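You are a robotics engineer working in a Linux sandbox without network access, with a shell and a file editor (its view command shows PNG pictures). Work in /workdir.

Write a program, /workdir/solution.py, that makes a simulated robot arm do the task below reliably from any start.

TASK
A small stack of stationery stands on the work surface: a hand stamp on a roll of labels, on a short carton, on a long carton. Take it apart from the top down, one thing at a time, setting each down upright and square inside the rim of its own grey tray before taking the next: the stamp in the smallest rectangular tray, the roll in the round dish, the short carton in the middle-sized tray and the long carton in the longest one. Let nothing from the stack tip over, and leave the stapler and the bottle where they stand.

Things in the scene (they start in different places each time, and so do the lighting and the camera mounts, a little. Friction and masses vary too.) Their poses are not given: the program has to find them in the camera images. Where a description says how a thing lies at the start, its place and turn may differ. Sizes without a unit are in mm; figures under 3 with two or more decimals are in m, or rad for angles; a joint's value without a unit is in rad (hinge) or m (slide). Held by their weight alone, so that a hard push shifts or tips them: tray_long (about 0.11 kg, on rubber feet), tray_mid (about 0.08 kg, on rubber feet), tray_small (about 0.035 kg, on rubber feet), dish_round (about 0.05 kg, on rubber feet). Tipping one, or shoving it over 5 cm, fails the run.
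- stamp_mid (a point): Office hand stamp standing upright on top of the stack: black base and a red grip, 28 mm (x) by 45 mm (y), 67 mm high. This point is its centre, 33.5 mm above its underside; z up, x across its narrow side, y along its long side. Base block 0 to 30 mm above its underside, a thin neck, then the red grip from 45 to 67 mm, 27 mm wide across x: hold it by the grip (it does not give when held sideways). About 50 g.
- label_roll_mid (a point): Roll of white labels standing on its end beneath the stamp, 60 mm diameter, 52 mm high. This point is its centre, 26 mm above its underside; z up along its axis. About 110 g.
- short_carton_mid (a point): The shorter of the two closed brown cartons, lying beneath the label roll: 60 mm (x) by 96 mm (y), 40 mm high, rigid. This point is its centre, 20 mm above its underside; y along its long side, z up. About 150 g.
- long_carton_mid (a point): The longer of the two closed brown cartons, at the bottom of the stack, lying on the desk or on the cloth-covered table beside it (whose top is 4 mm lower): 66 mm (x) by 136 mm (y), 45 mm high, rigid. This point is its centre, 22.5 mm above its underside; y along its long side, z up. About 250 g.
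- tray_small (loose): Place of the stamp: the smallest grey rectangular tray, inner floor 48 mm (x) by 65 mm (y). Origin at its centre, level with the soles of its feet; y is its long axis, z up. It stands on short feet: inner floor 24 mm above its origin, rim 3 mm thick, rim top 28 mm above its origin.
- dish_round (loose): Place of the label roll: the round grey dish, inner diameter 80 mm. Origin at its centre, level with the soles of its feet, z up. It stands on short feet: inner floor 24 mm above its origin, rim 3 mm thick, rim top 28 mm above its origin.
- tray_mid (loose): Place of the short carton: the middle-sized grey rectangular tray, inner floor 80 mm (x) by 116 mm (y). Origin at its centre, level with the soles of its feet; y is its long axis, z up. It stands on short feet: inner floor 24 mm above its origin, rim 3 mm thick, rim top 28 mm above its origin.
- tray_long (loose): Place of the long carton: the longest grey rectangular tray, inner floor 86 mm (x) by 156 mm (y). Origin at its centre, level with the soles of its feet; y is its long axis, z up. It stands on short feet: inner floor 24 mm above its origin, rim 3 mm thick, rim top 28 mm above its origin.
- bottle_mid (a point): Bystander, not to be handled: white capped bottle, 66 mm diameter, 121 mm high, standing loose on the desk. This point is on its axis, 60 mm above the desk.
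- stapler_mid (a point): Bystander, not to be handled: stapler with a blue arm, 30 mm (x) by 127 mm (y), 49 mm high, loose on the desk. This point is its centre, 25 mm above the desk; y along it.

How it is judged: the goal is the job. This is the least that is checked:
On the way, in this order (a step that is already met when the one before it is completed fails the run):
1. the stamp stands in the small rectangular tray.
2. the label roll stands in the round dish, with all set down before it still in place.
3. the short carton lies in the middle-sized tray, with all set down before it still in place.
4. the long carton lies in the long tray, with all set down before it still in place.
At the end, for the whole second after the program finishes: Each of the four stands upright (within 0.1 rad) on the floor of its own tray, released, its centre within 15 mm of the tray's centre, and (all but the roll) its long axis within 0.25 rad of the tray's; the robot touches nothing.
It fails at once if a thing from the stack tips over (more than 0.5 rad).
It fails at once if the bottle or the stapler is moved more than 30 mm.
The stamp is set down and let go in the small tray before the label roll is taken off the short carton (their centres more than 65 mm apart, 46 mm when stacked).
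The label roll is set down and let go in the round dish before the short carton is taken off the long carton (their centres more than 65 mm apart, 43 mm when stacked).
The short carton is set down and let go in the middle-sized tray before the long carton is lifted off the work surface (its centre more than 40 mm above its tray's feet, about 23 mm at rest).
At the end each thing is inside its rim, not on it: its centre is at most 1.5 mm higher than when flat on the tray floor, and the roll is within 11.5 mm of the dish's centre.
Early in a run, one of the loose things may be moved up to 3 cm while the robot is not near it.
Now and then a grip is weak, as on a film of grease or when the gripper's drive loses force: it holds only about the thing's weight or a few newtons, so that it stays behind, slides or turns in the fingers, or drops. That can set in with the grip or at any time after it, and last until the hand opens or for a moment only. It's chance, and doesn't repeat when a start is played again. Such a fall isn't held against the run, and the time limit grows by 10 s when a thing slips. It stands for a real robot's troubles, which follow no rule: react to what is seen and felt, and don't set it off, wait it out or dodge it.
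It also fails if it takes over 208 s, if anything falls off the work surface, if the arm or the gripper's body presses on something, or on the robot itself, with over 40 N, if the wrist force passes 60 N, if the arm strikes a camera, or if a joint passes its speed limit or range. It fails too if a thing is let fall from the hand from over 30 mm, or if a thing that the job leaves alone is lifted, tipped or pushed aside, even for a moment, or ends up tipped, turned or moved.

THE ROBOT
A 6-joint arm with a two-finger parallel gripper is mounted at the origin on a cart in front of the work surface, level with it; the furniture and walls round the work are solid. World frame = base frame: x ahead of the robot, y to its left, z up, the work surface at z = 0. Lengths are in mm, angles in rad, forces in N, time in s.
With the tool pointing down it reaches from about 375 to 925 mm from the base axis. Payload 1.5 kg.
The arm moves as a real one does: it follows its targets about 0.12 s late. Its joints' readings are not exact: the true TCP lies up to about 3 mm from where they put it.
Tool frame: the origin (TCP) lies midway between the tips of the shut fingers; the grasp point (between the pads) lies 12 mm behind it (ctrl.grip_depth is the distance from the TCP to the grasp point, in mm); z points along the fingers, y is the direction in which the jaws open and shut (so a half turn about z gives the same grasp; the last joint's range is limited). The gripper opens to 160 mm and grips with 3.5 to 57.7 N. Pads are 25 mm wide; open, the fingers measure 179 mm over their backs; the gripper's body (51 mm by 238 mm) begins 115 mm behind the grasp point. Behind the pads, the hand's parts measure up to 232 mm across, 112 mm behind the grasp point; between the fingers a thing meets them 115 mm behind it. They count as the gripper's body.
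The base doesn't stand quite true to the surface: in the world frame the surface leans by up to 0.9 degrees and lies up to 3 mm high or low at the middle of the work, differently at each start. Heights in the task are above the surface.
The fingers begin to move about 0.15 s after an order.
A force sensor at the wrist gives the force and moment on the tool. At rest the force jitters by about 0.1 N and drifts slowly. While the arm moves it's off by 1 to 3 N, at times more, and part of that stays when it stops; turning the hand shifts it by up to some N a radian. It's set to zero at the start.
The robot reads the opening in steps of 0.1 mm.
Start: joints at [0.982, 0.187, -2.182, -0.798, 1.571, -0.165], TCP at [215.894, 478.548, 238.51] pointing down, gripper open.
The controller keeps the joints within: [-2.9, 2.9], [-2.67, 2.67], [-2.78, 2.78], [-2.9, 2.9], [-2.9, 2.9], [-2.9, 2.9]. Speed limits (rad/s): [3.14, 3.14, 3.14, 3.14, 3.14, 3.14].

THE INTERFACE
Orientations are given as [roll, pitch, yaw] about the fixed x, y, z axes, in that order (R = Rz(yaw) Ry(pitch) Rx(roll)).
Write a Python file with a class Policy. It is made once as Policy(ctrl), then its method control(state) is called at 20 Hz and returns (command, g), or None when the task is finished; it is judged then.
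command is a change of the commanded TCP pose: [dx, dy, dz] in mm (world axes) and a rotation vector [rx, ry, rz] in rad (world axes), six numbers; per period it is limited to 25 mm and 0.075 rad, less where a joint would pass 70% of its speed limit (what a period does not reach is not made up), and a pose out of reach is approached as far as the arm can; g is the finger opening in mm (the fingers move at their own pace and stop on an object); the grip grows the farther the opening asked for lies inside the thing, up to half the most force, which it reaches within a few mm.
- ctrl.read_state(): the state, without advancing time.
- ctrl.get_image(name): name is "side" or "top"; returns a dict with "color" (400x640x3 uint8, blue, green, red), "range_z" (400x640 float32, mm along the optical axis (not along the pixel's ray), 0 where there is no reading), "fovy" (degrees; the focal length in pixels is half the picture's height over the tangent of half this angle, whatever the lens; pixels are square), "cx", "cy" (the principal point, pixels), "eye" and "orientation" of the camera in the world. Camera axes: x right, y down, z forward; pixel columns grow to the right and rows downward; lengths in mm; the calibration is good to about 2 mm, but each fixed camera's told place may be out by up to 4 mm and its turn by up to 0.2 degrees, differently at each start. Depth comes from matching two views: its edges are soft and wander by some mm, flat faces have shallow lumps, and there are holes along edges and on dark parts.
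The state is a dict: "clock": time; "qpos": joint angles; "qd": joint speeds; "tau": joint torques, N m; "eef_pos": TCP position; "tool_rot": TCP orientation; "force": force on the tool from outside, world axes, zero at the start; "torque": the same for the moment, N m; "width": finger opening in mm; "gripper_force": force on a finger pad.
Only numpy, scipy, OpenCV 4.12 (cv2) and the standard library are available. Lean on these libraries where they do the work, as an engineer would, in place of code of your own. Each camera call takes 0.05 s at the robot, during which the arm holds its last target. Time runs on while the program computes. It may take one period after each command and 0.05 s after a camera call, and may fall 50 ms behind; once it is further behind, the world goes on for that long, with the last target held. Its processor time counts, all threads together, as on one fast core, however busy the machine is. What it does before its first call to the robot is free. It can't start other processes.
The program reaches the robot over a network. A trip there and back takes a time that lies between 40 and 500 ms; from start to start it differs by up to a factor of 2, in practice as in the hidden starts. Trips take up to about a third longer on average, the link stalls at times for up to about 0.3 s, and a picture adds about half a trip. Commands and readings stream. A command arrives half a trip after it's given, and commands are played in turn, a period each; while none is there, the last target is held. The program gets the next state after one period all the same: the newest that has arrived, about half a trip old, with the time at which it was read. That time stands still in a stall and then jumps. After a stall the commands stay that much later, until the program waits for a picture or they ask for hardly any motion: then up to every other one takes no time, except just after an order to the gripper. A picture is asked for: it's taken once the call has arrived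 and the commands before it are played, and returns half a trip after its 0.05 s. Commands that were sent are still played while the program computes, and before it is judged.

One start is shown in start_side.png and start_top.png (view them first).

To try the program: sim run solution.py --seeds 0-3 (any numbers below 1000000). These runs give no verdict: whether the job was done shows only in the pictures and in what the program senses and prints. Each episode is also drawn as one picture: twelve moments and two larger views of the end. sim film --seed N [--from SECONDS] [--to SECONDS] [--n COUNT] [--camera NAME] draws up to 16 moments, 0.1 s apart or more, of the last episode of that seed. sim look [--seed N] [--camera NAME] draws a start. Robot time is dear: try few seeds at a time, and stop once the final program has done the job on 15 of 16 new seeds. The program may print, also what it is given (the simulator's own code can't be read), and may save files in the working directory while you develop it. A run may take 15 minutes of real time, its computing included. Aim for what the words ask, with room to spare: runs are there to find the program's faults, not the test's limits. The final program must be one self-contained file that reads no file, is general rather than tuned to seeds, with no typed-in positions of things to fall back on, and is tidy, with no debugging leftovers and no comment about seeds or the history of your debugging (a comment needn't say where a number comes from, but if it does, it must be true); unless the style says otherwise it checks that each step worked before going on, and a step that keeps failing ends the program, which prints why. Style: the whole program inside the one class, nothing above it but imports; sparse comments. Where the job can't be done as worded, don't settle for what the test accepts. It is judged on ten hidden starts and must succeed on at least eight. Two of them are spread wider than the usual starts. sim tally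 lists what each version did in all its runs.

View /workdir/start_side.png

View /workdir/start_top.png

```bash
cd /workdir; ls -la; sim --help; sim run --help; sim look --help; sim film --help; nproc; python3 -c "import numpy, scipy, cv2; print(numpy.__version__, scipy.__version__, cv2.__version__)"
```

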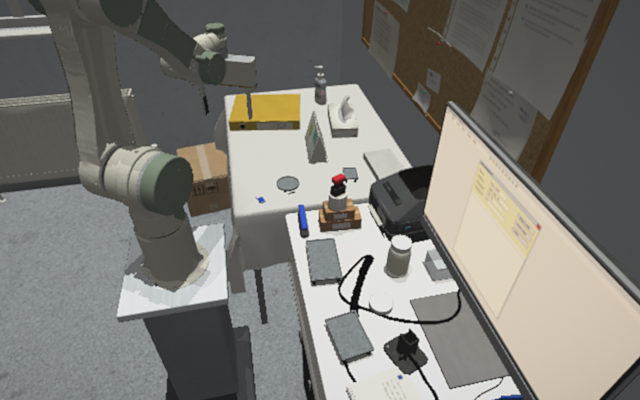

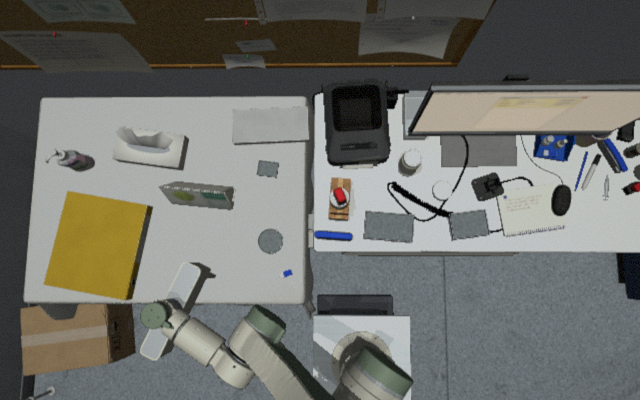

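```text
total 748
drwxr-xr-x  3 agent agent   4096 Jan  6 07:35 .
drwxr-xr-x 23 root  root    4096 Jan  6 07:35 ..
drwxr-xr-x  2 agent agent   4096 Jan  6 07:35 pics
-rw-r--r--  1 agent agent 326734 Jan  1  1970 start_side.png
-rw-r--r--  1 agent agent 423230 Jan  1  1970 start_top.png
usage: sim [-h] {run,look,film,tally} ...

positional arguments:
  {run,look,film,tally}

options:
  -h, --help            show this help message and exit
usage: sim run [-h] [--seeds SEEDS] [--film] program

positional arguments:
  program

options:
  -h, --help     show this help message and exit
  --seeds SEEDS
  --film
usage: sim look [-h] [--seed SEED] [--camera CAMERA]

options:
  -h, --help       show this help message and exit
  --seed SEED
  --camera CAMERA
usage: sim film [-h] [--seed SEED] [--from START] [--to STOP] [--n N]
                [--camera CAMERA]

options:
  -h, --help       show this help message and exit
  --seed SEED
  --from START
  --to STOP
  --n N
  --camera CAMERA
4
2.3.5 1.16.1 4.12.0
```

```bash
cd /workdir; mkdir -p data; cat > cap.py <<'E'
import numpy as np, pickle, time, os
class Policy:
    def __init__(s, ctrl):
        s.c=ctrl; s.n=0
    def control(s, st):
        d={'st':st,'gd':s.c.grip_depth}
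        t=[]
        for k in range(3):
            for n in ('top','side'):
                d[n,k]=s.c.get_image(n); t.append(s.c.read_state()['clock'])
        print(t, st, [a for a in dir(s.c) if a[0]!='_'])
        print({k:v for k,v in d['top',0].items() if k not in('color','range_z')})
        print({k:v for k,v in d['side',0].items() if k not in('color','range_z')})
        i=len(os.listdir('/workdir/data'))
        pickle.dump(d,open('/workdir/data/c_%d.pkl'%time.time_ns(),'wb'))
        return None
E
sim run cap.py --seeds 0-3; ls -la data pics
```

```text
seed 0: ran (3.35 s)
  peaks (forces smoothed over 0.04 s; joint_speed as a share of its limit): {'wrist_N': 0.03, 'joint_speed': 0.0}
  printed:
    [0.2333, 0.5833, 0.9083, 1.2167, 1.5833, 1.95] {'clock': 0.0, 'qpos': array([ 0.98181415,  0.19254954, -2.18157434, -0.79192096,  1.57088709,
           -0.16520506]), 'qd': array([ 2.99218536e-04, -2.69080947e-04, -5.37390112e-04, -5.37738499e-04,
           -9.99509389e-04,  1.89702376e-05]), 'tau': array([-1.84613528e-01, -3.22420508e+01,  2.14755015e+01, -4.95208539e+00,
           -1.60407753e-02,  1.56186292e-03]), 'eef_pos': array([214.64083339, 476.72922583, 234.42560832]), 'tool_rot': array([-3.13962718,  0.01123636,  1.14702973]), 'force': array([0., 0., 0.]), 'torque': array([-7.85358480e-05, -1.10502447e-03,  6.68440795e-04]), 'gripper_force': 0.0, 'width': 160.00799999999998} ['MotionError', 'get_image', 'grip_depth', 'read_state']
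    {'fovy': 47.14443804319567, 'cx': 328.66598169161585, 'cy': 200.8829306324567, 'eye': array([ 323.77546167,   91.15661913, 1523.61112202]), 'orientation': array([-3.01555569,  0.00629547, -1.56672881])}
    {'fovy': 51.36958437745085, 'cx': 320.0685330916656, 'cy': 196.977906439676, 'eye': array([ 231.59873441, -905.61150997,  954.92494762]), 'orientation': array([-2.25740044,  0.02002041, -0.26826179])}
seed 1: ran (3.63 s)
  peaks (forces smoothed over 0.04 s; joint_speed as a share of its limit): {'wrist_N': 0.03, 'joint_speed': 0.0}
  printed:
    [0.2583, 0.6917, 1.0583, 1.425, 1.8, 2.2167] {'clock': 0.0, 'qpos': array([ 0.98191077,  0.18701792, -2.18158262, -0.79182646,  1.57092051,
           -0.1651988 ]), 'qd': array([-7.54442798e-05,  2.55613469e-04, -1.08369523e-04,  2.56737961e-04,
            1.24800711e-03,  6.04255385e-04]), 'tau': array([-6.04142195e-01, -3.39605786e+01,  2.18072045e+01, -5.02193916e+00,
           -3.43414614e-02,  3.65312305e-03]), 'eef_pos': array([214.88888079, 477.20684721, 237.25654063]), 'tool_rot': array([-3.14048712,  0.00587594,  1.14711245]), 'force': array([0., 0., 0.]), 'torque': array([0.01280786, 0.00853808, 0.00482614]), 'gripper_force': 0.0, 'width': 160.00799999999998} ['MotionError', 'get_image', 'grip_depth', 'read_state']
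    {'fovy': 47.14443804319567, 'cx': 328.66598169161585, 'cy': 200.8829306324567, 'eye': array([ 344.49414763,   93.67879364, 1519.70409093]), 'orientation': array([-3.05074727, -0.00635283, -1.59001869])}
    {'fovy': 51.36958437745085, 'cx': 320.0685330916656, 'cy': 196.977906439676, 'eye': array([ 261.12113278, -891.59497616,  986.99225962]), 'orientation': array([-2.30036807,  0.01996757, -0.24770031])}
seed 2: ran (3.38 s)
  peaks (forces smoothed over 0.04 s; joint_speed as a share of its limit): {'wrist_N': 0.43, 'joint_speed': 0.0}
  printed:
    [0.2833, 0.625, 0.975, 1.2833, 1.65, 1.9833] {'clock': 0.0, 'qpos': array([ 0.98178903,  0.19245137, -2.18944298, -0.79190205,  1.57085916,
           -0.16519579]), 'qd': array([-7.39448536e-04, -1.27651356e-03,  2.58057073e-03, -6.87774204e-04,
            1.25984515e-05, -5.40013625e-04]), 'tau': array([-8.49087735e-02, -3.20932651e+01,  1.93567799e+01, -5.06440977e+00,
           -1.16140337e-02, -2.78119059e-03]), 'eef_pos': array([212.39111008, 473.32482614, 231.06383103]), 'tool_rot': array([-3.13837361,  0.01892428,  1.14701468]), 'force': array([0., 0., 0.]), 'torque': array([-0.00019662,  0.0018607 ,  0.00140314]), 'gripper_force': 0.0, 'width': 160.00799999999998} ['MotionError', 'get_image', 'grip_depth', 'read_state']
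    {'fovy': 47.14443804319567, 'cx': 328.66598169161585, 'cy': 200.8829306324567, 'eye': array([ 306.07231868,   69.79402232, 1543.3723984 ]), 'orientation': array([-3.01731402,  0.01627617, -1.59972146])}
    {'fovy': 51.36958437745085, 'cx': 320.0685330916656, 'cy': 196.977906439676, 'eye': array([ 250.83558046, -908.80861398,  966.58248561]), 'orientation': array([-2.24612396,  0.01426877, -0.25459958])}
seed 3: ran (2.73 s)
  peaks (forces smoothed over 0.04 s; joint_speed as a share of its limit): {'wrist_N': 0.13, 'joint_speed': 0.0}
  printed:
    [0.1667, 0.3917, 0.6333, 0.8667, 1.1167, 1.3583] {'clock': 0.0, 'qpos': array([ 0.98166422,  0.18706825, -2.18960737, -0.79194956,  1.57075886,
           -0.16519872]), 'qd': array([-0.00060311,  0.00096024, -0.00022857,  0.00093144, -0.00100422,
           -0.00052568]), 'tau': array([ 4.09804431e-01, -3.51423414e+01,  1.94890732e+01, -4.97396063e+00,
            1.86110348e-02, -6.31286905e-04]), 'eef_pos': array([212.75347676, 473.70246511, 233.75746259]), 'tool_rot': array([-3.13933875,  0.01374624,  1.14687869]), 'force': array([0., 0., 0.]), 'torque': array([-0.01008292,  0.00157926,  0.00768646]), 'gripper_force': 0.0, 'width': 160.00799999999998} ['MotionError', 'get_image', 'grip_depth', 'read_state']
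    {'fovy': 47.14443804319567, 'cx': 328.66598169161585, 'cy': 200.8829306324567, 'eye': array([ 302.73629573,   78.67247454, 1534.8513793 ]), 'orientation': array([-3.01665633,  0.00917255, -1.58321979])}
    {'fovy': 51.36958437745085, 'cx': 320.0685330916656, 'cy': 196.977906439676, 'eye': array([ 216.58285125, -906.22378237,  963.83833549]), 'orientation': array([-2.26181536, -0.03558537, -0.24256751])}
4 run
data:
total 42024
drwxr-xr-x 2 agent agent     4096 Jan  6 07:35 .
drwxr-xr-x 4 agent agent     4096 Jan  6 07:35 ..
-rw-r--r-- 1 agent agent 10754348 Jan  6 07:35 c_1799220931955400087.pkl
-rw-r--r-- 1 agent agent 10754348 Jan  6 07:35 c_1799220932066500943.pkl
-rw-r--r-- 1 agent agent 10754348 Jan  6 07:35 c_1799220932746571856.pkl
-rw-r--r-- 1 agent agent 10754348 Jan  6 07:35 c_1799220933186190721.pkl

pics:
total 8
drwxr-xr-x 2 agent agent 4096 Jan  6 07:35 .
drwxr-xr-x 4 agent agent 4096 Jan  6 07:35 ..
```

```bash
cd /workdir; i=0; for f in $(ls data/c_*); do mv $f data/s$i.pkl; i=$((i+1)); done
cat > u.py <<'E'
import numpy as np, pickle, cv2
from scipy.spatial.transform import Rotation as Rot
def cloud(im):
    z=im['range_z']; f=200/np.tan(np.radians(im['fovy'])/2)
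    v,u=np.mgrid[:400,:640]
    P=np.stack([(u-im['cx'])/f*z,(v-im['cy'])/f*z,z],-1)
    R=Rot.from_euler('xyz',im['orientation']).as_matrix()
    W=P@R.T+im['eye']; W[z==0]=np.nan
    return W
def load(i): return pickle.load(open(f'data/s{i}.pkl','rb'))
E
cat > v.py <<'E'
from u import *
for i in range(4):
    d=load(i); rows=[]
    for n,(x0,x1,y0,y1) in (('top',(200,540,80,290)),('side',(200,540,140,400))):
        im=d[n,0]; W=cloud(im)
        h=cv2.applyColorMap(np.clip(np.nan_to_num((W[...,2]+15)/80*255),0,255).astype('u1'),cv2.COLORMAP_TURBO); h[im['range_z']==0]=0
        rows.append(np.hstack([cv2.resize(a[y0:y1,x0:x1],None,fx=3,fy=3,interpolation=cv2.INTER_NEAREST) for a in (im['color'],h)]))
    cv2.imwrite(f'pics/v{i}.png',np.vstack(rows))
    print(d['top',0]['eye'],d['top',1]['eye'])
E
python3 v.py
```

View /workdir/pics/v0.png

View /workdir/pics/v1.png

View /workdir/pics/v2.png

```text
[ 302.73629573   78.67247454 1534.8513793 ] [ 302.73629573   78.67247454 1534.8513793 ]
[ 323.77546167   91.15661913 1523.61112202] [ 323.77546167   91.15661913 1523.61112202]
[ 306.07231868   69.79402232 1543.3723984 ] [ 306.07231868   69.79402232 1543.3723984 ]
[ 344.49414763   93.67879364 1519.70409093] [ 344.49414763   93.67879364 1519.70409093]
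```

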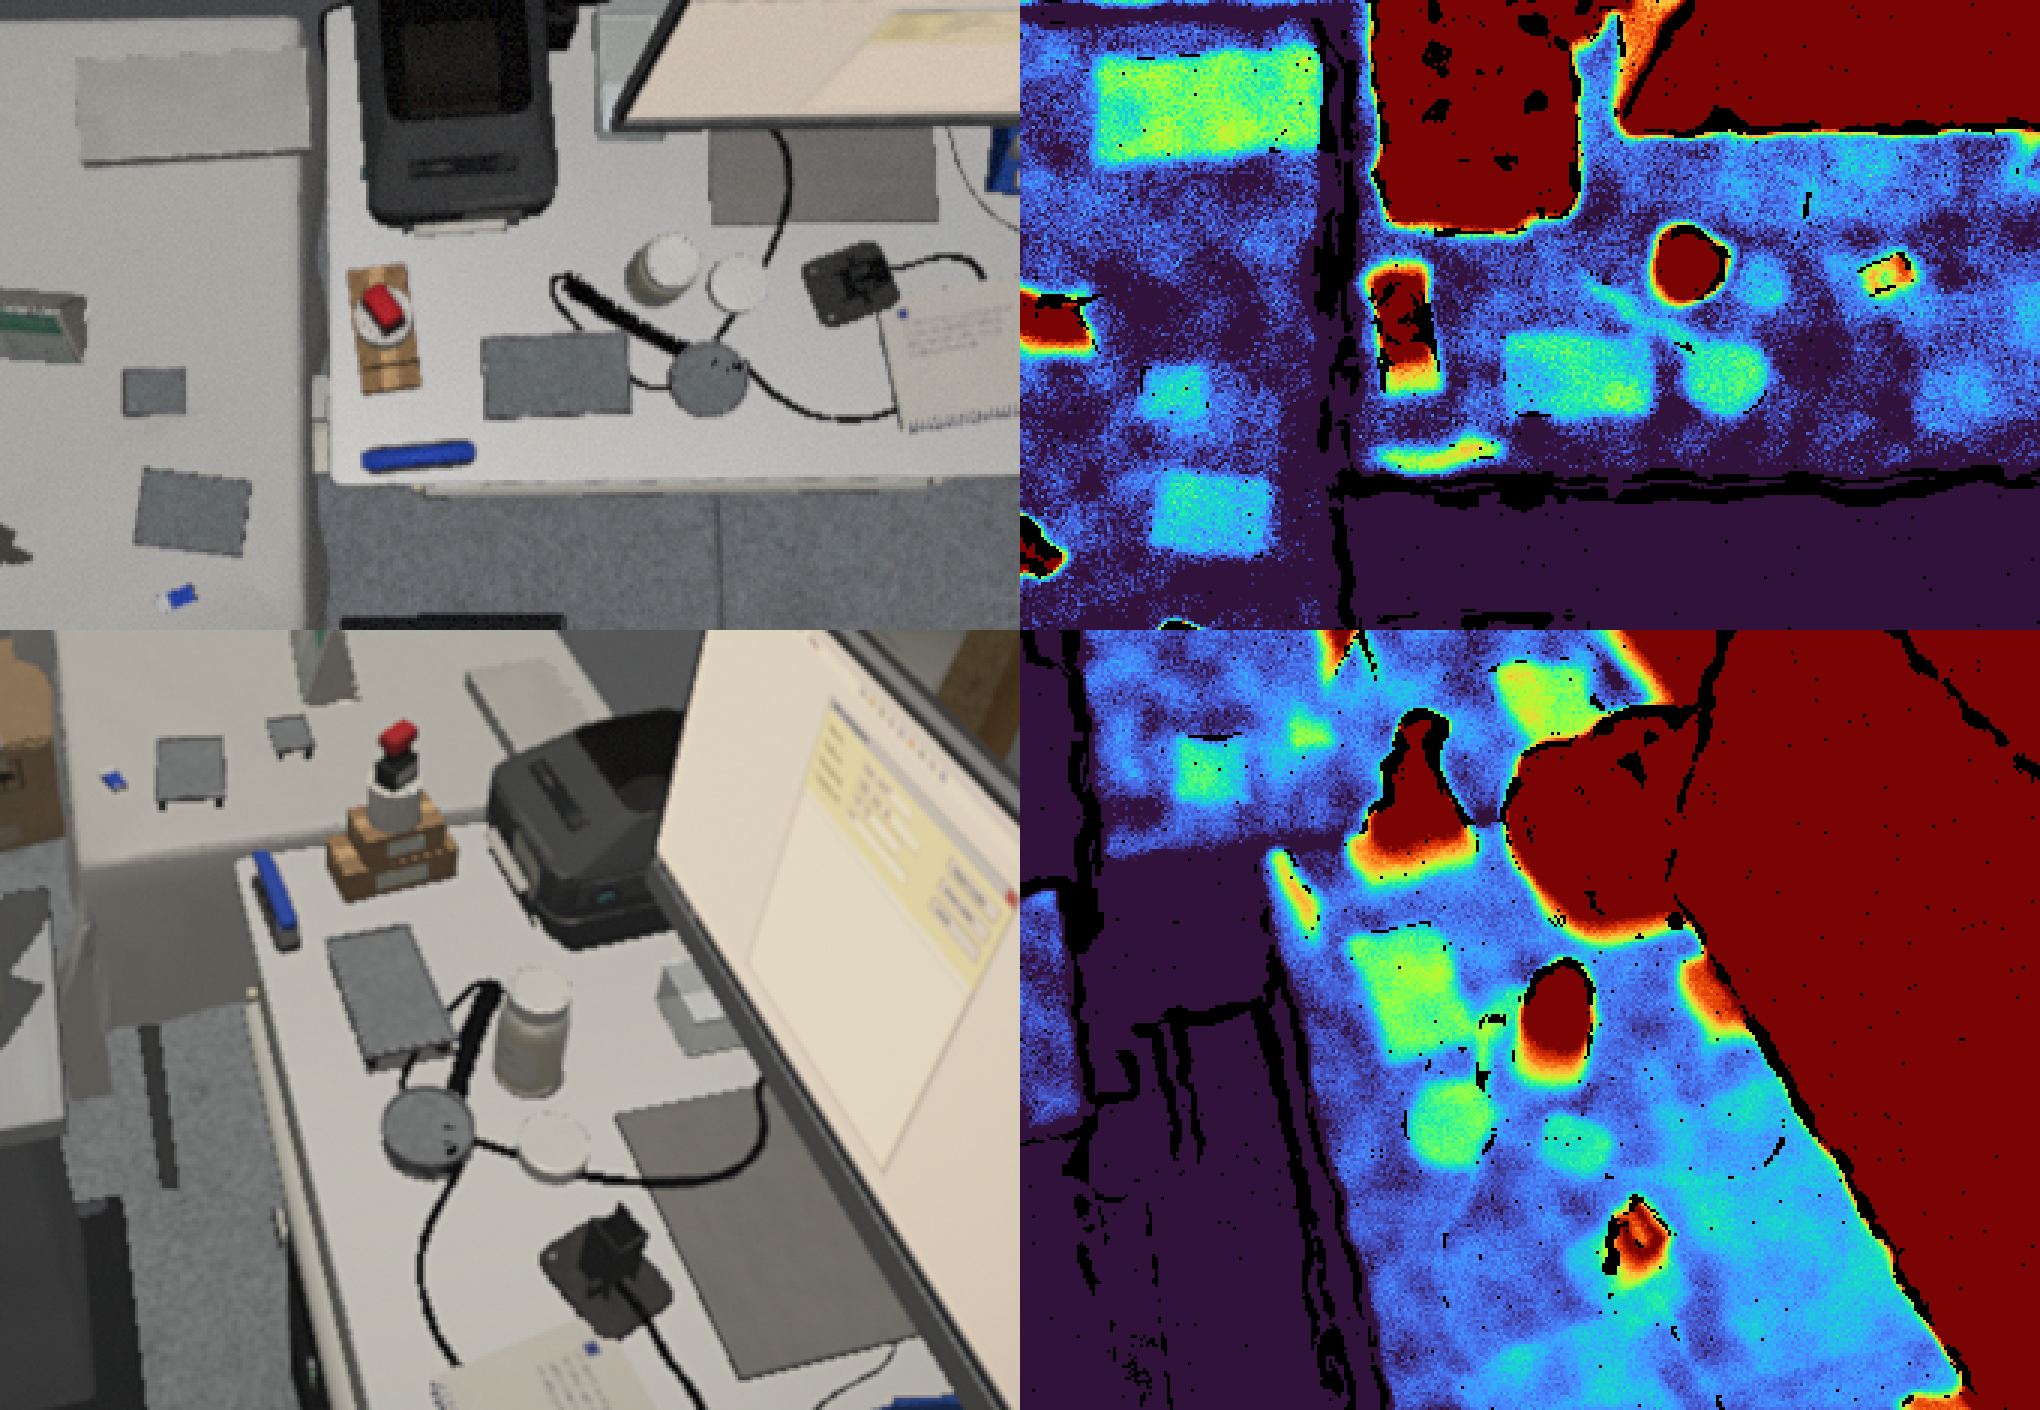

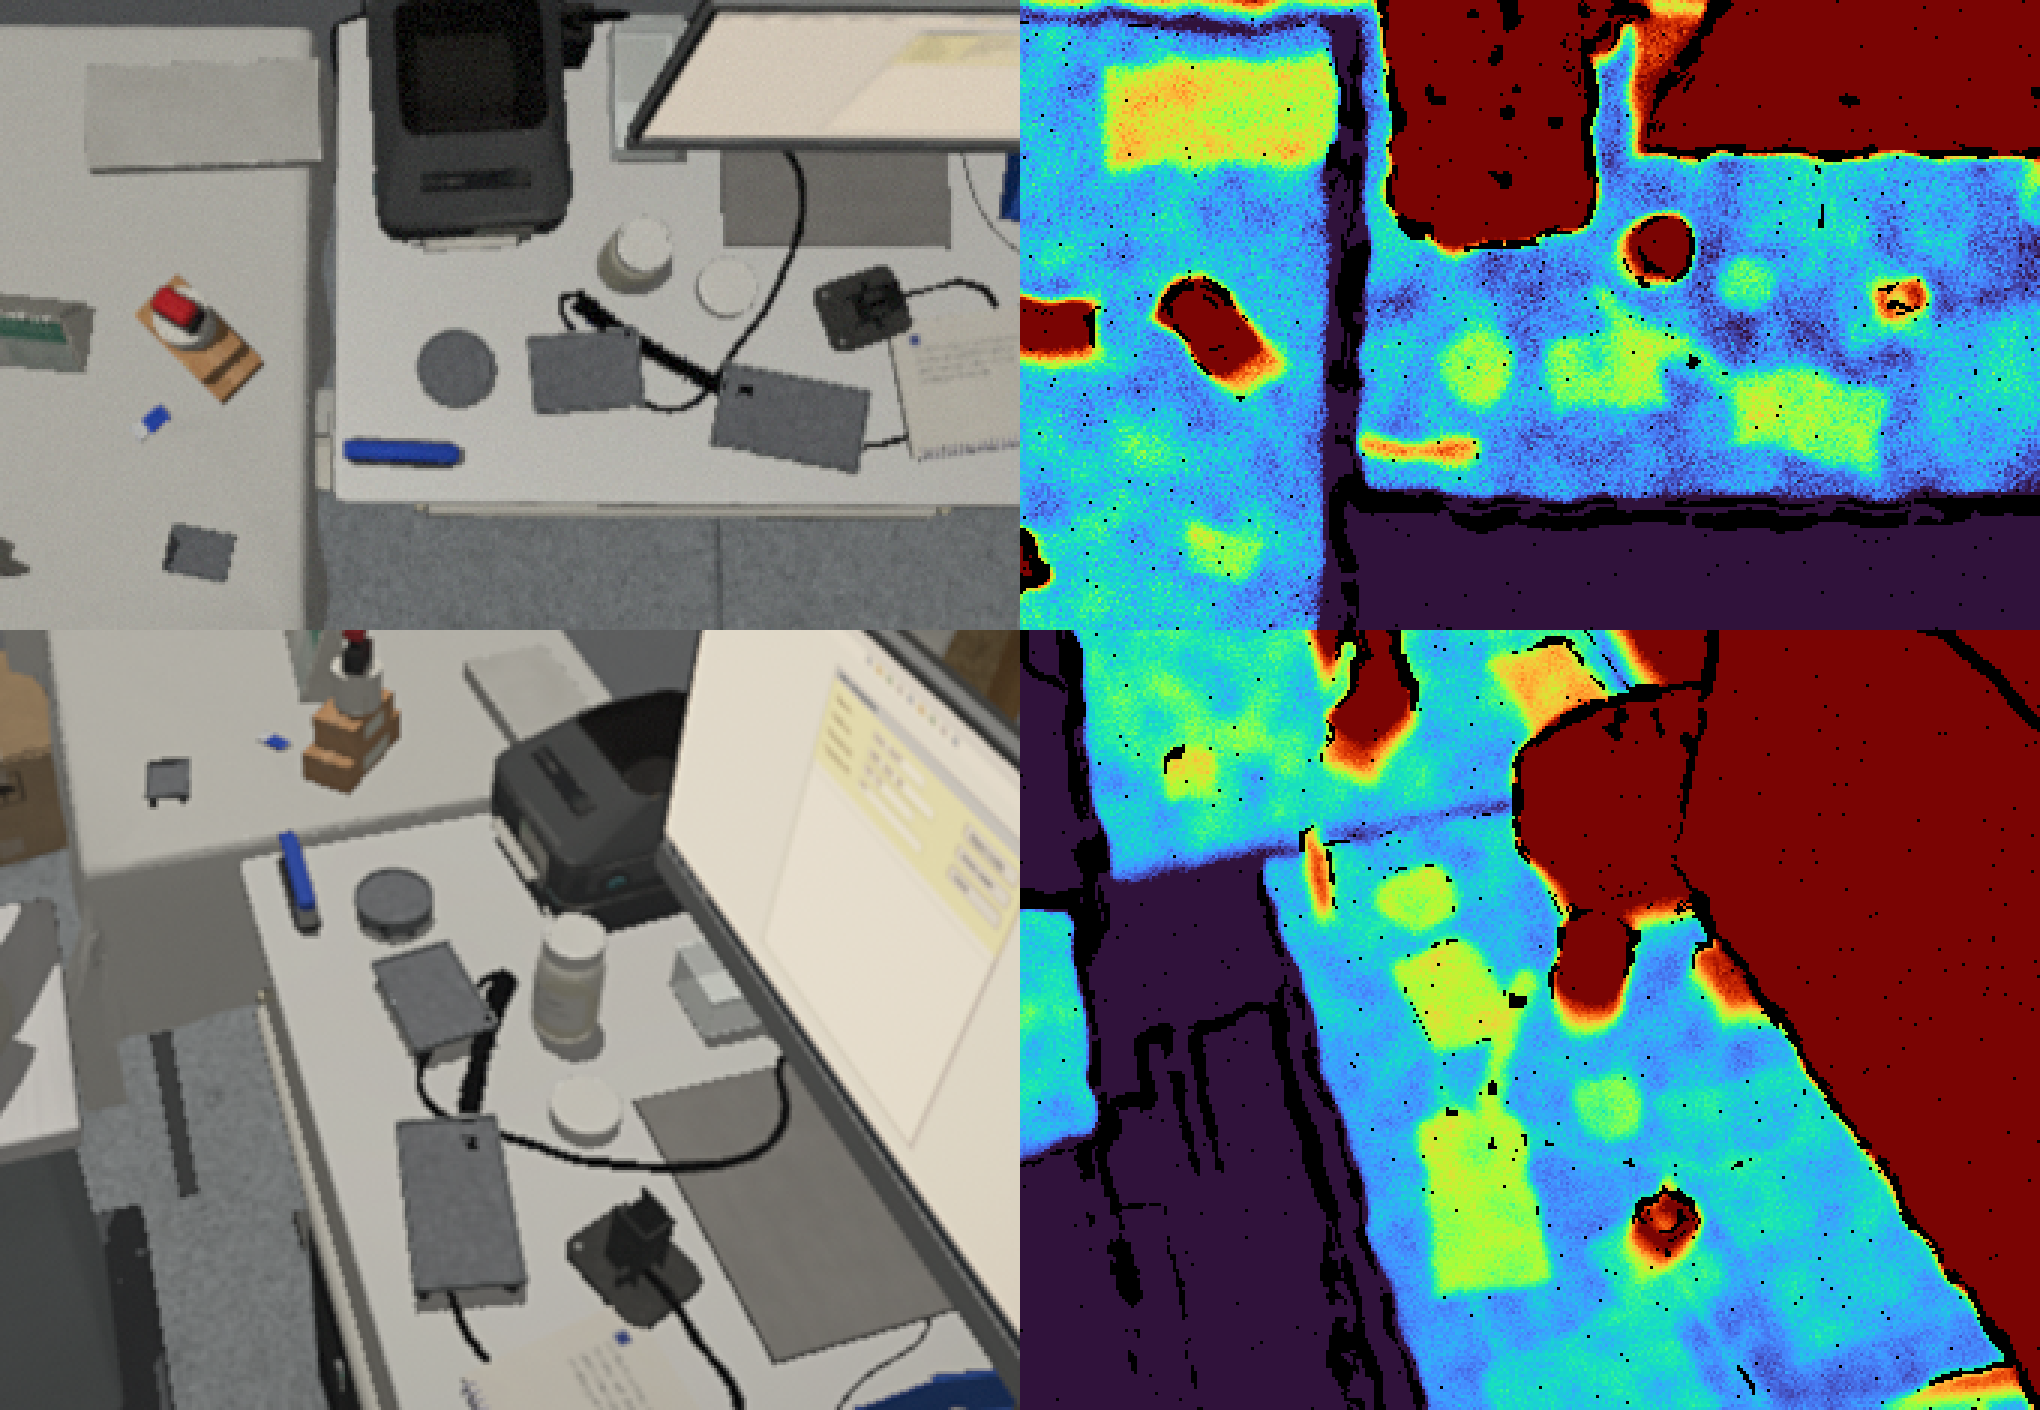

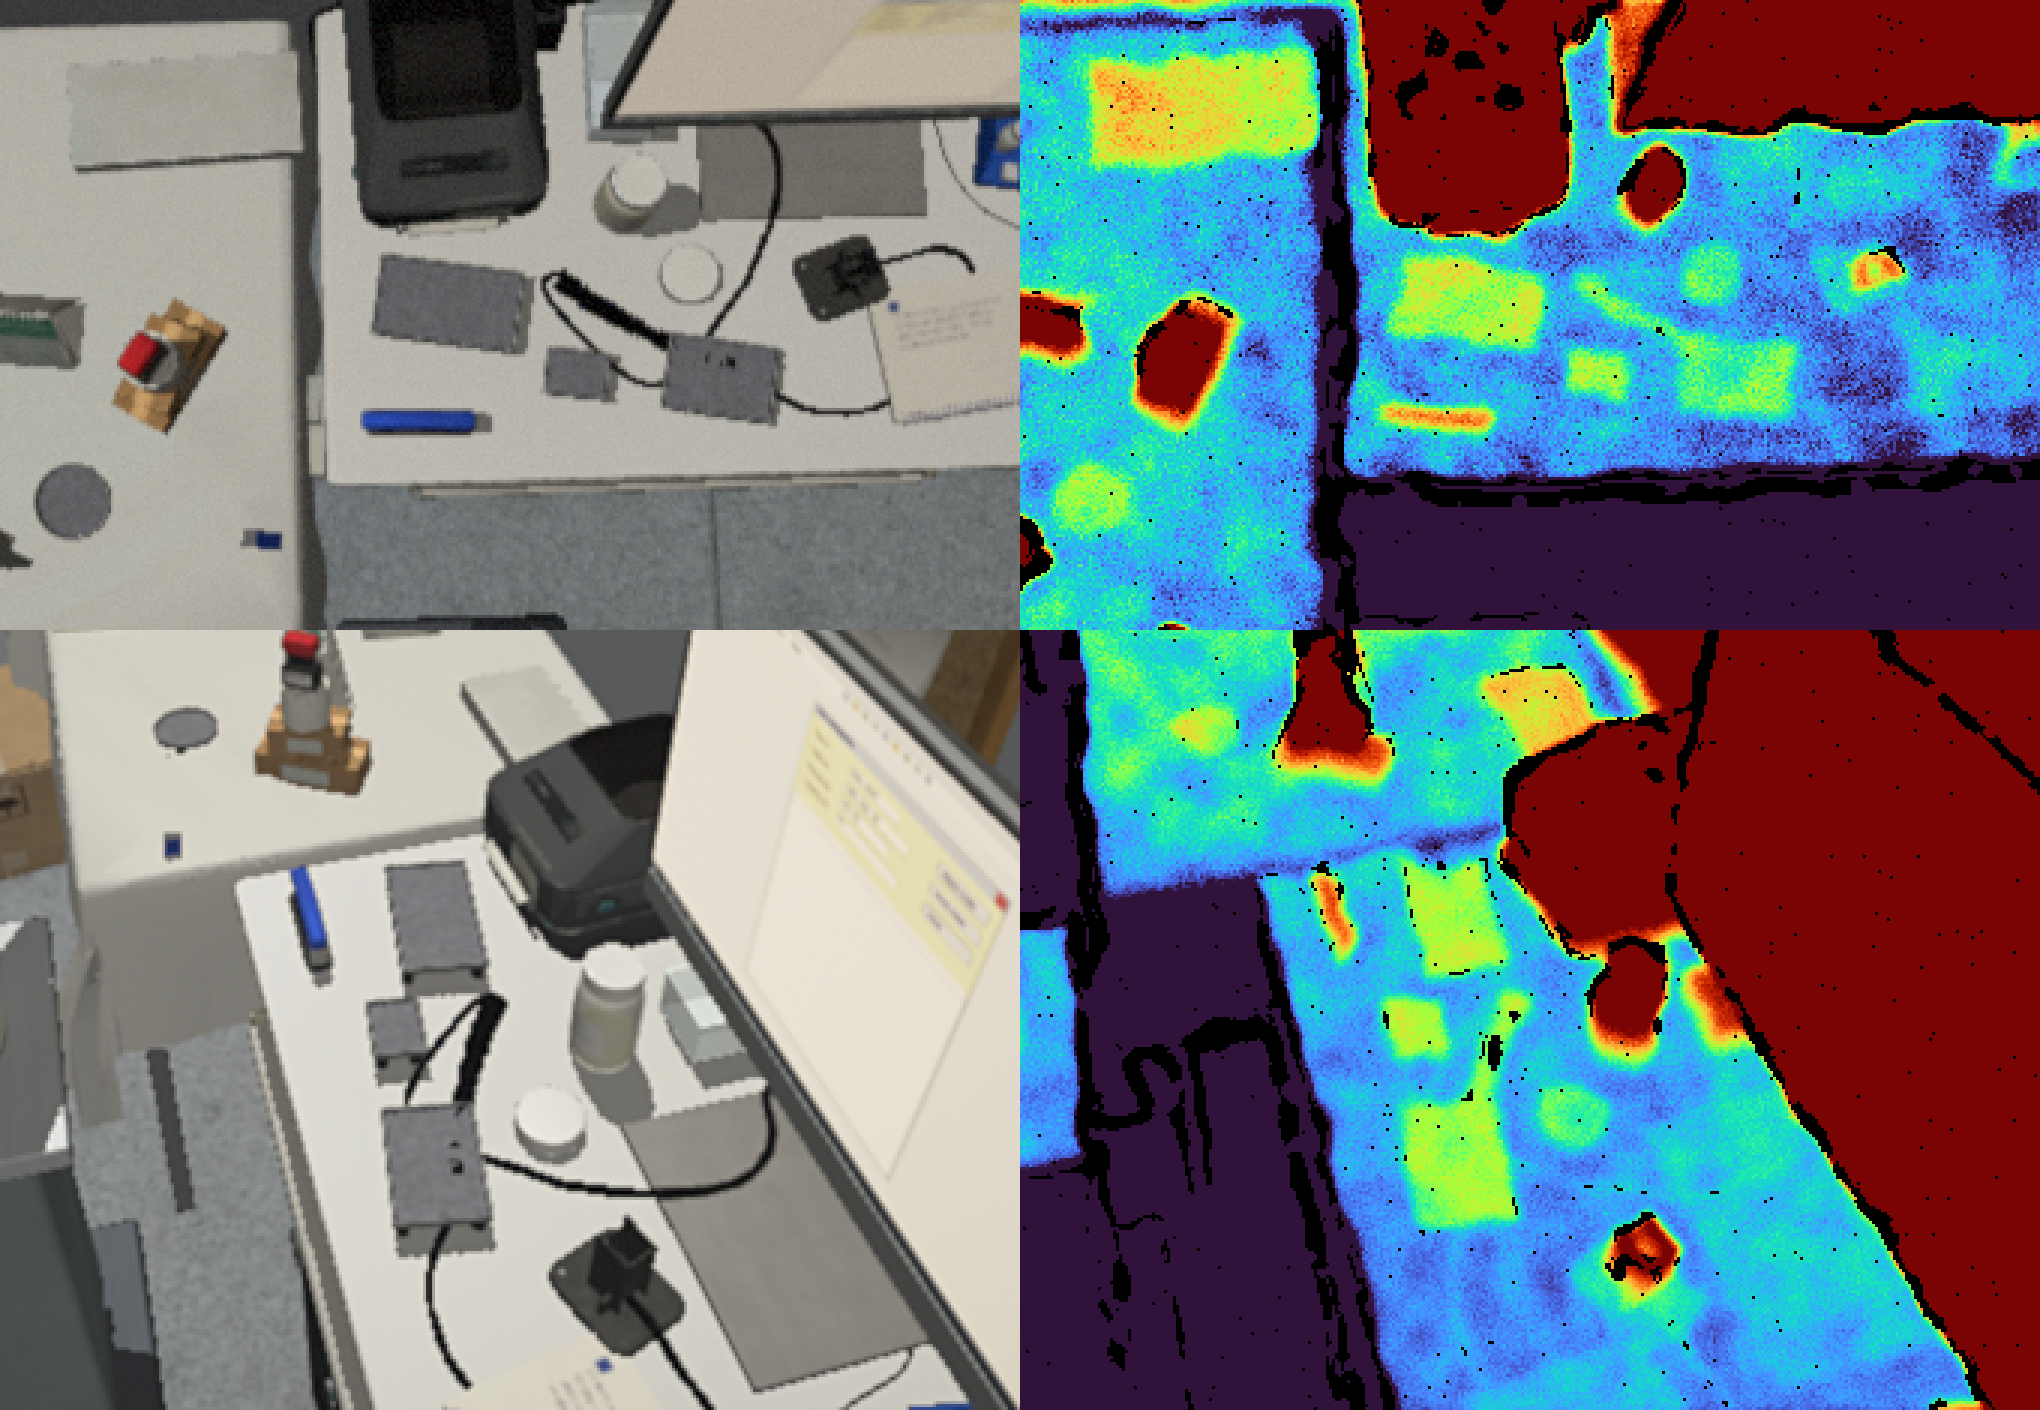

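```bash
cd /workdir; cat > cap.py <<'E'
import numpy as np, pickle, time, os
class Policy:
    def __init__(s, ctrl):
        s.c=ctrl; s.n=0
    def control(s, st):
        d={'st':st}
        for n in ('top','side'):
            d[n,0]=s.c.get_image(n)
        f='/workdir/data/c_%d.pkl'%time.time_ns()
        pickle.dump(d,open(f,'wb')); print(f)
        return None
E
sim run cap.py --seeds 4-23 > o.txt; python3 - <<'E'
import re,os
t=open('o.txt').read()
for s,f in re.findall(r'seed (\d+):.*?(/workdir/data/c_\d+.pkl)',t,re.S): os.rename(f,f'data/s{s}.pkl')
from u import *
for i in range(4):
  d=load(i)
  for n in('top','side'):
    a,b=d[n,0],d[n,1]
    m=(a['range_z']>0)&(b['range_z']>0)&(a['range_z']<1600)
    df=(a['range_z']-b['range_z'])*m
    print(n,np.median(abs(df[m])),np.median(abs(cv2.blur(df,(9,9))[m])),np.std(a['color'].astype(float)-b['color']))
ims=[load(i)['top',0]['color'][70:310,130:560] for i in range(24)]
for k in range(2):
    cv2.imwrite(f'pics/m{k}.png',cv2.resize(np.vstack([np.hstack(ims[k*12+r*3:k*12+r*3+3]) for r in range(4)]),None,fx=1.5,fy=1.5,interpolation=cv2.INTER_CUBIC))
E
```

View /workdir/pics/m0.png

View /workdir/pics/m1.png

```text
top 4.1101074 2.1138372 3.3285112350829715
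side 2.575653 1.4881498 0.8477642768465902
top 4.1293945 2.2513127 3.2396099812485764
side 2.49823 1.4437294 0.8208257952565714
top 4.145569 2.105536 3.419163822820914
side 2.5288696 1.4730036 0.7967189451113796
top 4.066162 2.1079237 3.3750658969010083
side 2.5472412 1.4925642 0.8192396441229922
```

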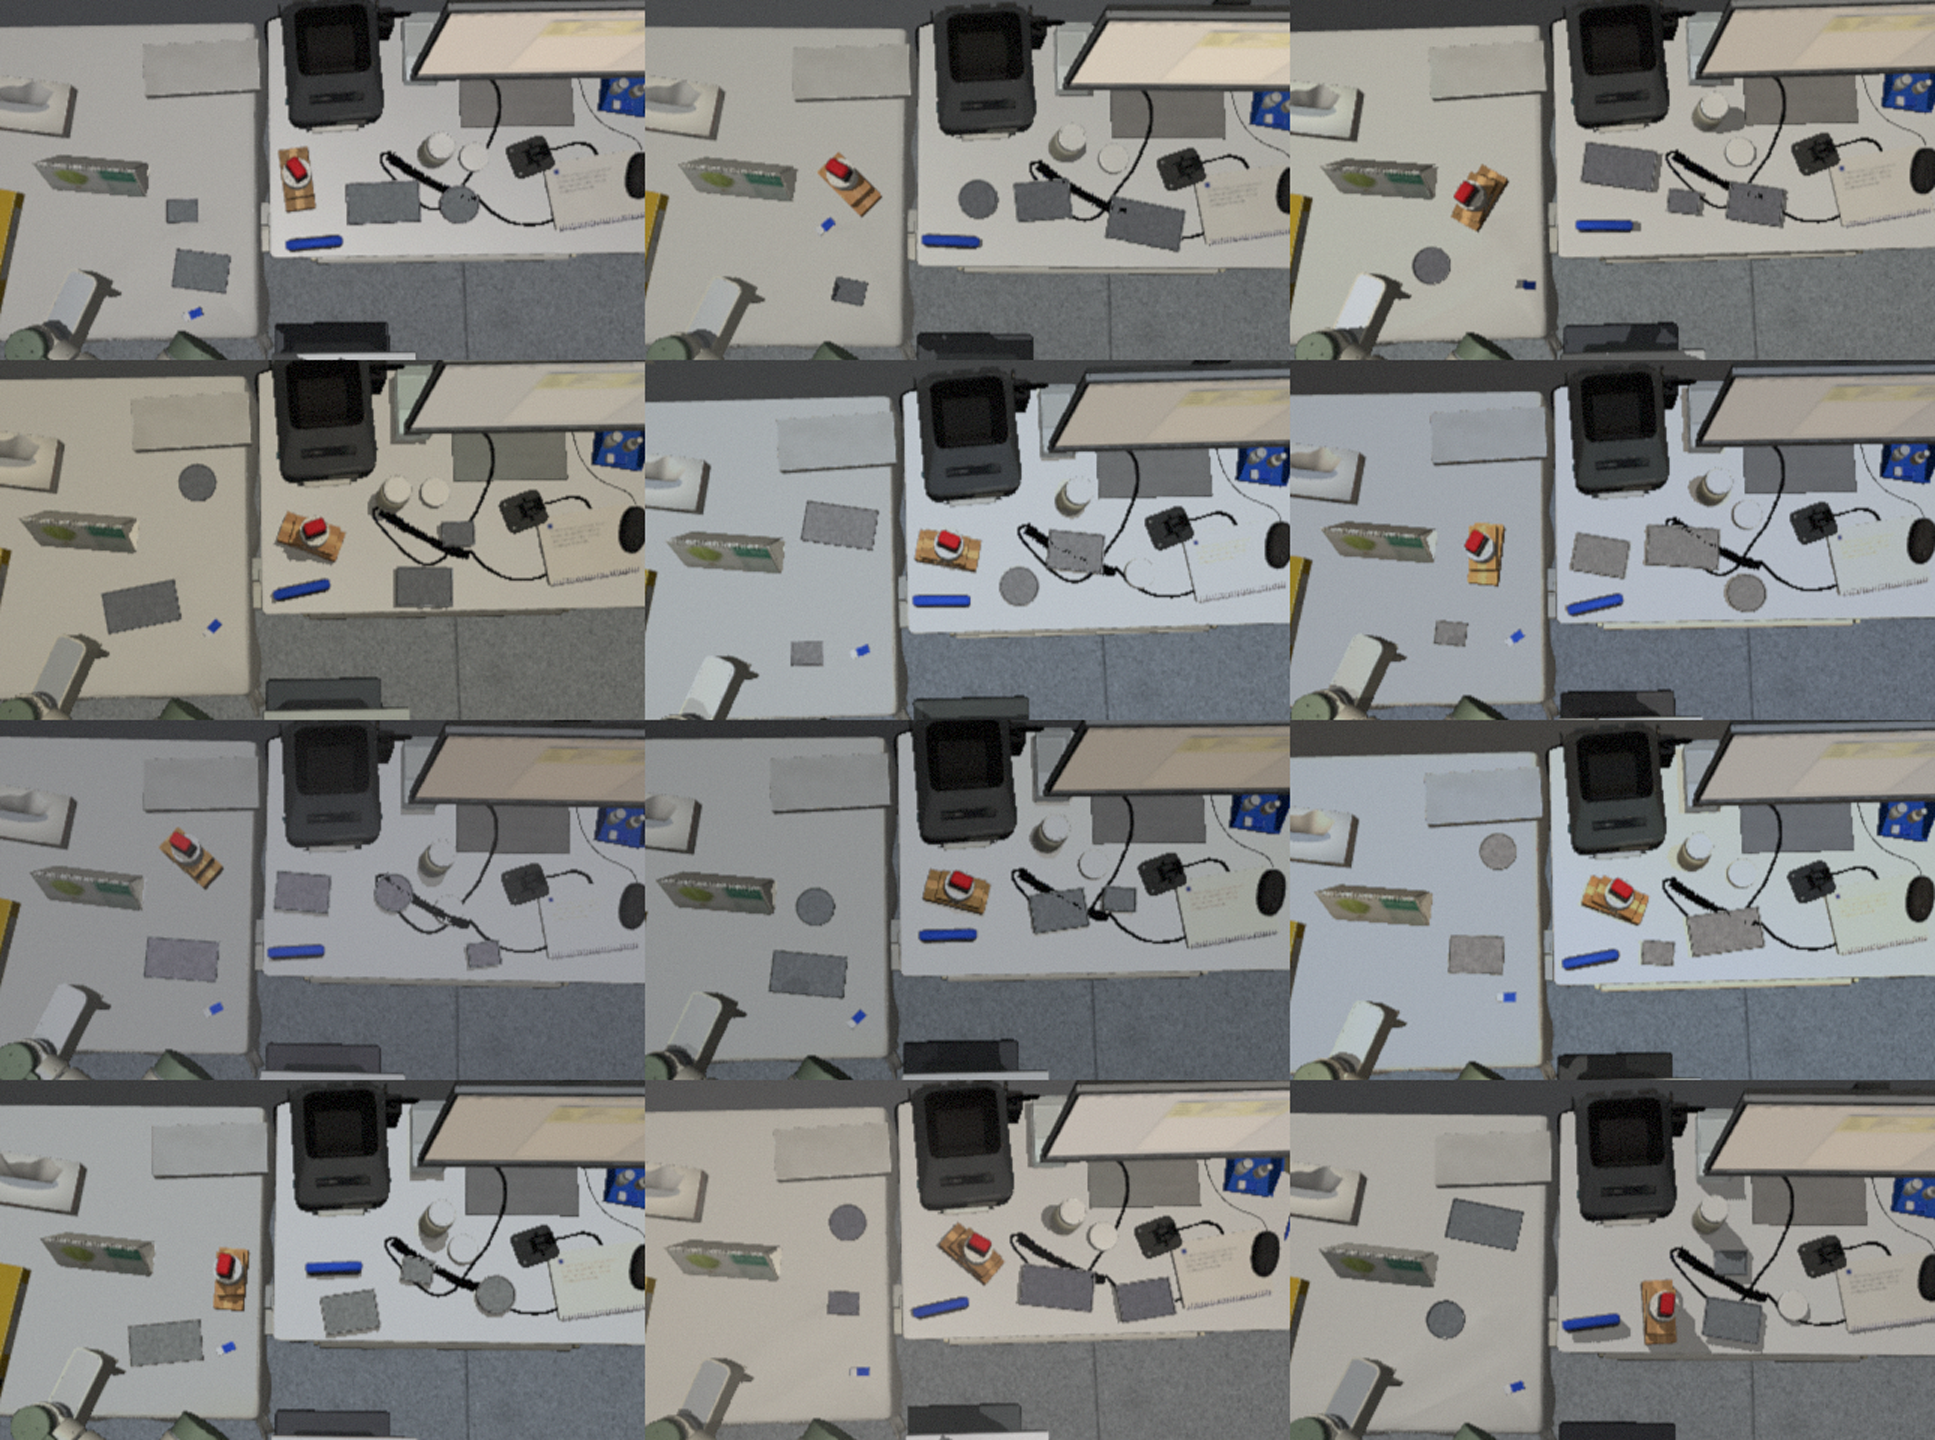

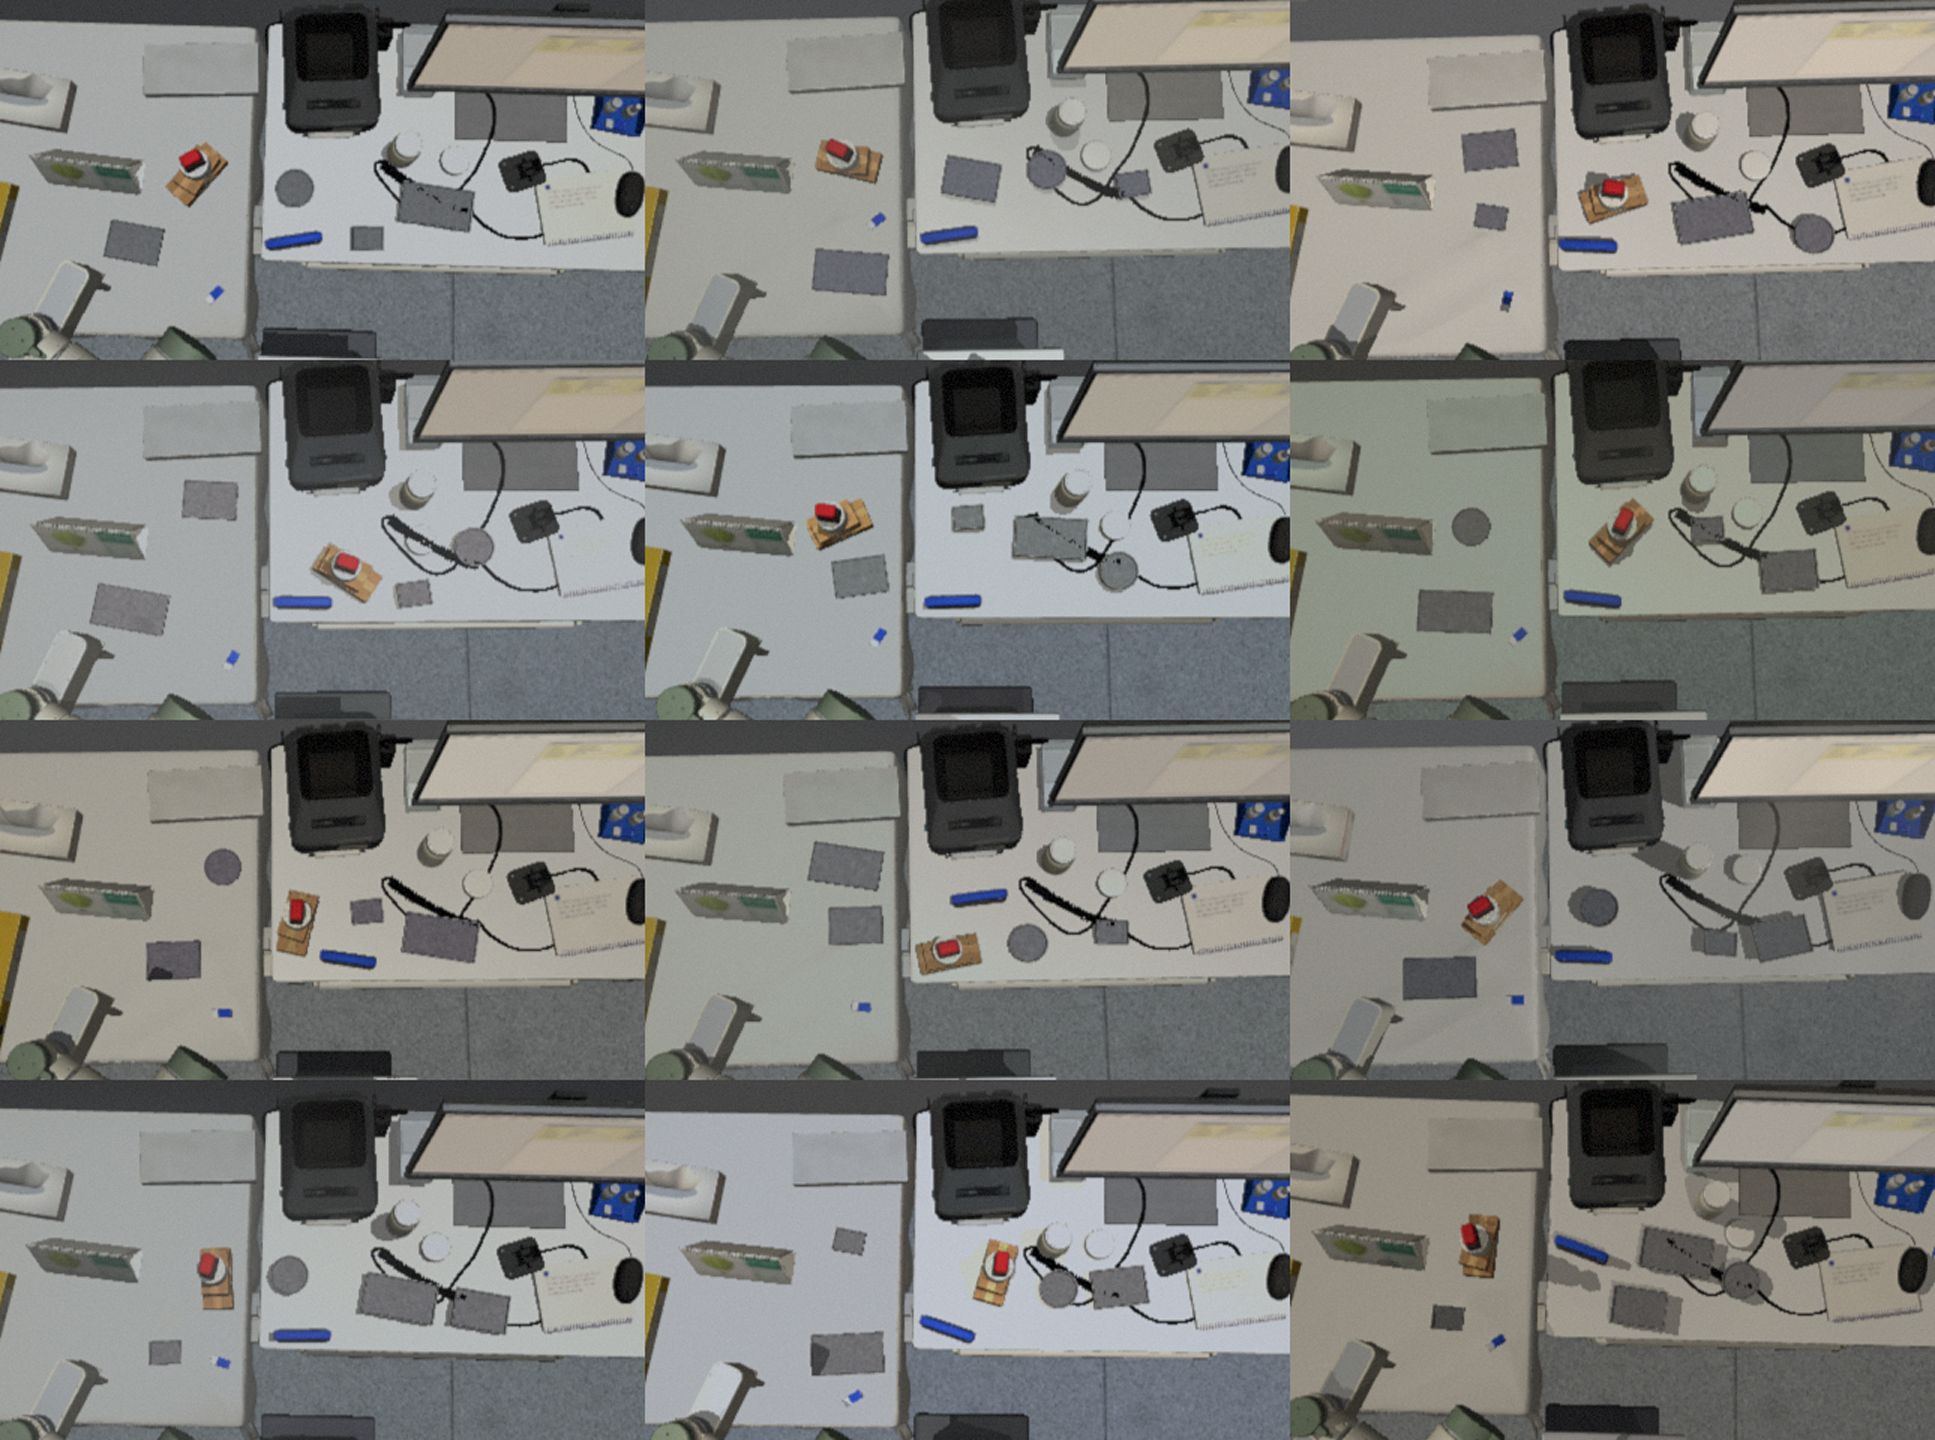

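```bash
cd /workdir; cat > v2.py <<'E'
from u import *
def plane(W,sel):
    P=W[sel]; P=P[abs(P[:,2])<25]
    A=np.c_[np.ones(len(P)),P[:,0]-550,P[:,1]-100,P[:,1]>170]; w=np.ones(len(P),bool)
    for t in (12,8,6,6):
        c=np.linalg.lstsq(A[w],P[w,2],rcond=None)[0]; w=abs(A@c-P[:,2])<t
    return c*[1,57.3,57.3,1]
for i in range(24):
    d=load(i); o=[]
    for n in('top','side'):
        W=cloud(d[n,0]); x,y=W[...,0],W[...,1]; g=d[n,0]['color'].mean(2)
        sel=(x>420)&(x<800)&(y>-350)&(y<550)&(abs(y-170)>30)&(g>np.percentile(g[(x>420)&(x<800)&(y>-350)&(y<550)],35))
        o.append(plane(W,sel))
    print(i,np.round(o[0],2),np.round(o[1],2))
import matplotlib; matplotlib.use('Agg'); import matplotlib.pyplot as plt
fig,ax=plt.subplots(2,1,figsize=(16,18))
d=load(1)
for a,n in zip(ax,('top','side')):
    W=np.concatenate([cloud(d[n,k]).reshape(-1,3) for k in range(3)]); W=W[W[:,2]>-30]; W=W[np.argsort(W[:,2])]
    s=a.scatter(-W[:,1],W[:,0],c=W[:,2],s=3,vmin=0,vmax=300,cmap='turbo'); a.set_xlim(-900,600); a.set_ylim(100,1050); a.set_aspect(1); a.grid(); plt.colorbar(s)
plt.tight_layout(); plt.savefig('pics/h.png',dpi=90)
E
python3 v2.py
```

View /workdir/pics/h.png

```text
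0 [-9.19  0.78  0.04 -3.27] [-3.3   0.6   0.26 -2.06]
1 [ 2.82  0.03  0.68 -2.1 ] [ 6.5  -0.57  0.37  0.86]
2 [ 5.87  0.13  0.94 -4.76] [ 5.42  0.91  0.25 -0.18]
3 [-1.85 -0.83  0.23 -2.88] [-0.45 -0.9  -0.12 -1.13]
4 [-3.97 -0.49 -0.12 -1.87] [ 8.48 -0.8  -0.13 -0.43]
5 [ 0.51 -0.03  1.02 -5.51] [ 4.21 -0.44  0.66 -0.85]
6 [ 5.5  -0.5   0.06 -1.22] [-1.12 -0.45  0.19 -1.51]
7 [ 5.44  0.61  0.63 -1.25] [3.47 0.65 0.4  1.16]
8 [ 4.65 -0.54 -0.23 -2.  ] [ 0.35 -0.35 -0.36 -0.16]
9 [-7.37 -0.84 -0.58  1.73] [-0.84 -0.71 -0.45  3.17]
10 [-4.97 -1.14  0.42 -0.18] [ 3.91 -0.43  0.64 -4.2 ]
11 [-5.96  0.38 -0.22 -2.23] [ 3.72  0.8  -0.6   2.07]
12 [-3.81  0.57 -0.26 -1.31] [ 2.12  0.46 -0.37 -1.55]
13 [-6.15 -0.44  0.07 -0.51] [-2.54 -0.73 -0.06  2.42]
14 [ 6.15  0.71 -0.65  1.34] [ 1.22  0.26 -0.47  0.03]
15 [ 0.6  -0.11  0.69 -0.67] [0.88 0.1  0.39 1.01]
16 [ 0.54 -0.22 -0.84  0.65] [ 1.24  0.34 -0.71  0.2 ]
17 [ 3.49  0.07  0.65 -1.73] [ 2.88  0.61  0.72 -3.78]
18 [-3.23  0.47  0.46 -4.9 ] [8.48 1.23 0.25 0.25]
19 [ 0.07  0.32  0.43 -0.42] [1.63 0.69 0.48 0.13]
20 [-4.48  0.17 -0.98  2.35] [ 0.89  0.71 -0.88  1.15]
21 [ 2.43 -0.87 -0.25 -2.14] [ 3.15 -0.64 -0.5  -3.81]
22 [-3.46 -0.56 -0.45  0.48] [ 1.77 -0.43 -0.02 -2.03]
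23 [ 3.88  0.77 -0.58 -1.06] [ 2.89  0.3  -0.38 -1.44]
Traceback (most recent call last):
  File "/workdir/v2.py", line 15, in <module>
    import matplotlib; matplotlib.use('Agg'); import matplotlib.pyplot as plt
    ^^^^^^^^^^^^^^^^^
ModuleNotFoundError: No module named 'matplotlib'
```

```text
The path /workdir/pics/h.png does not exist. Please provide a valid path.
```

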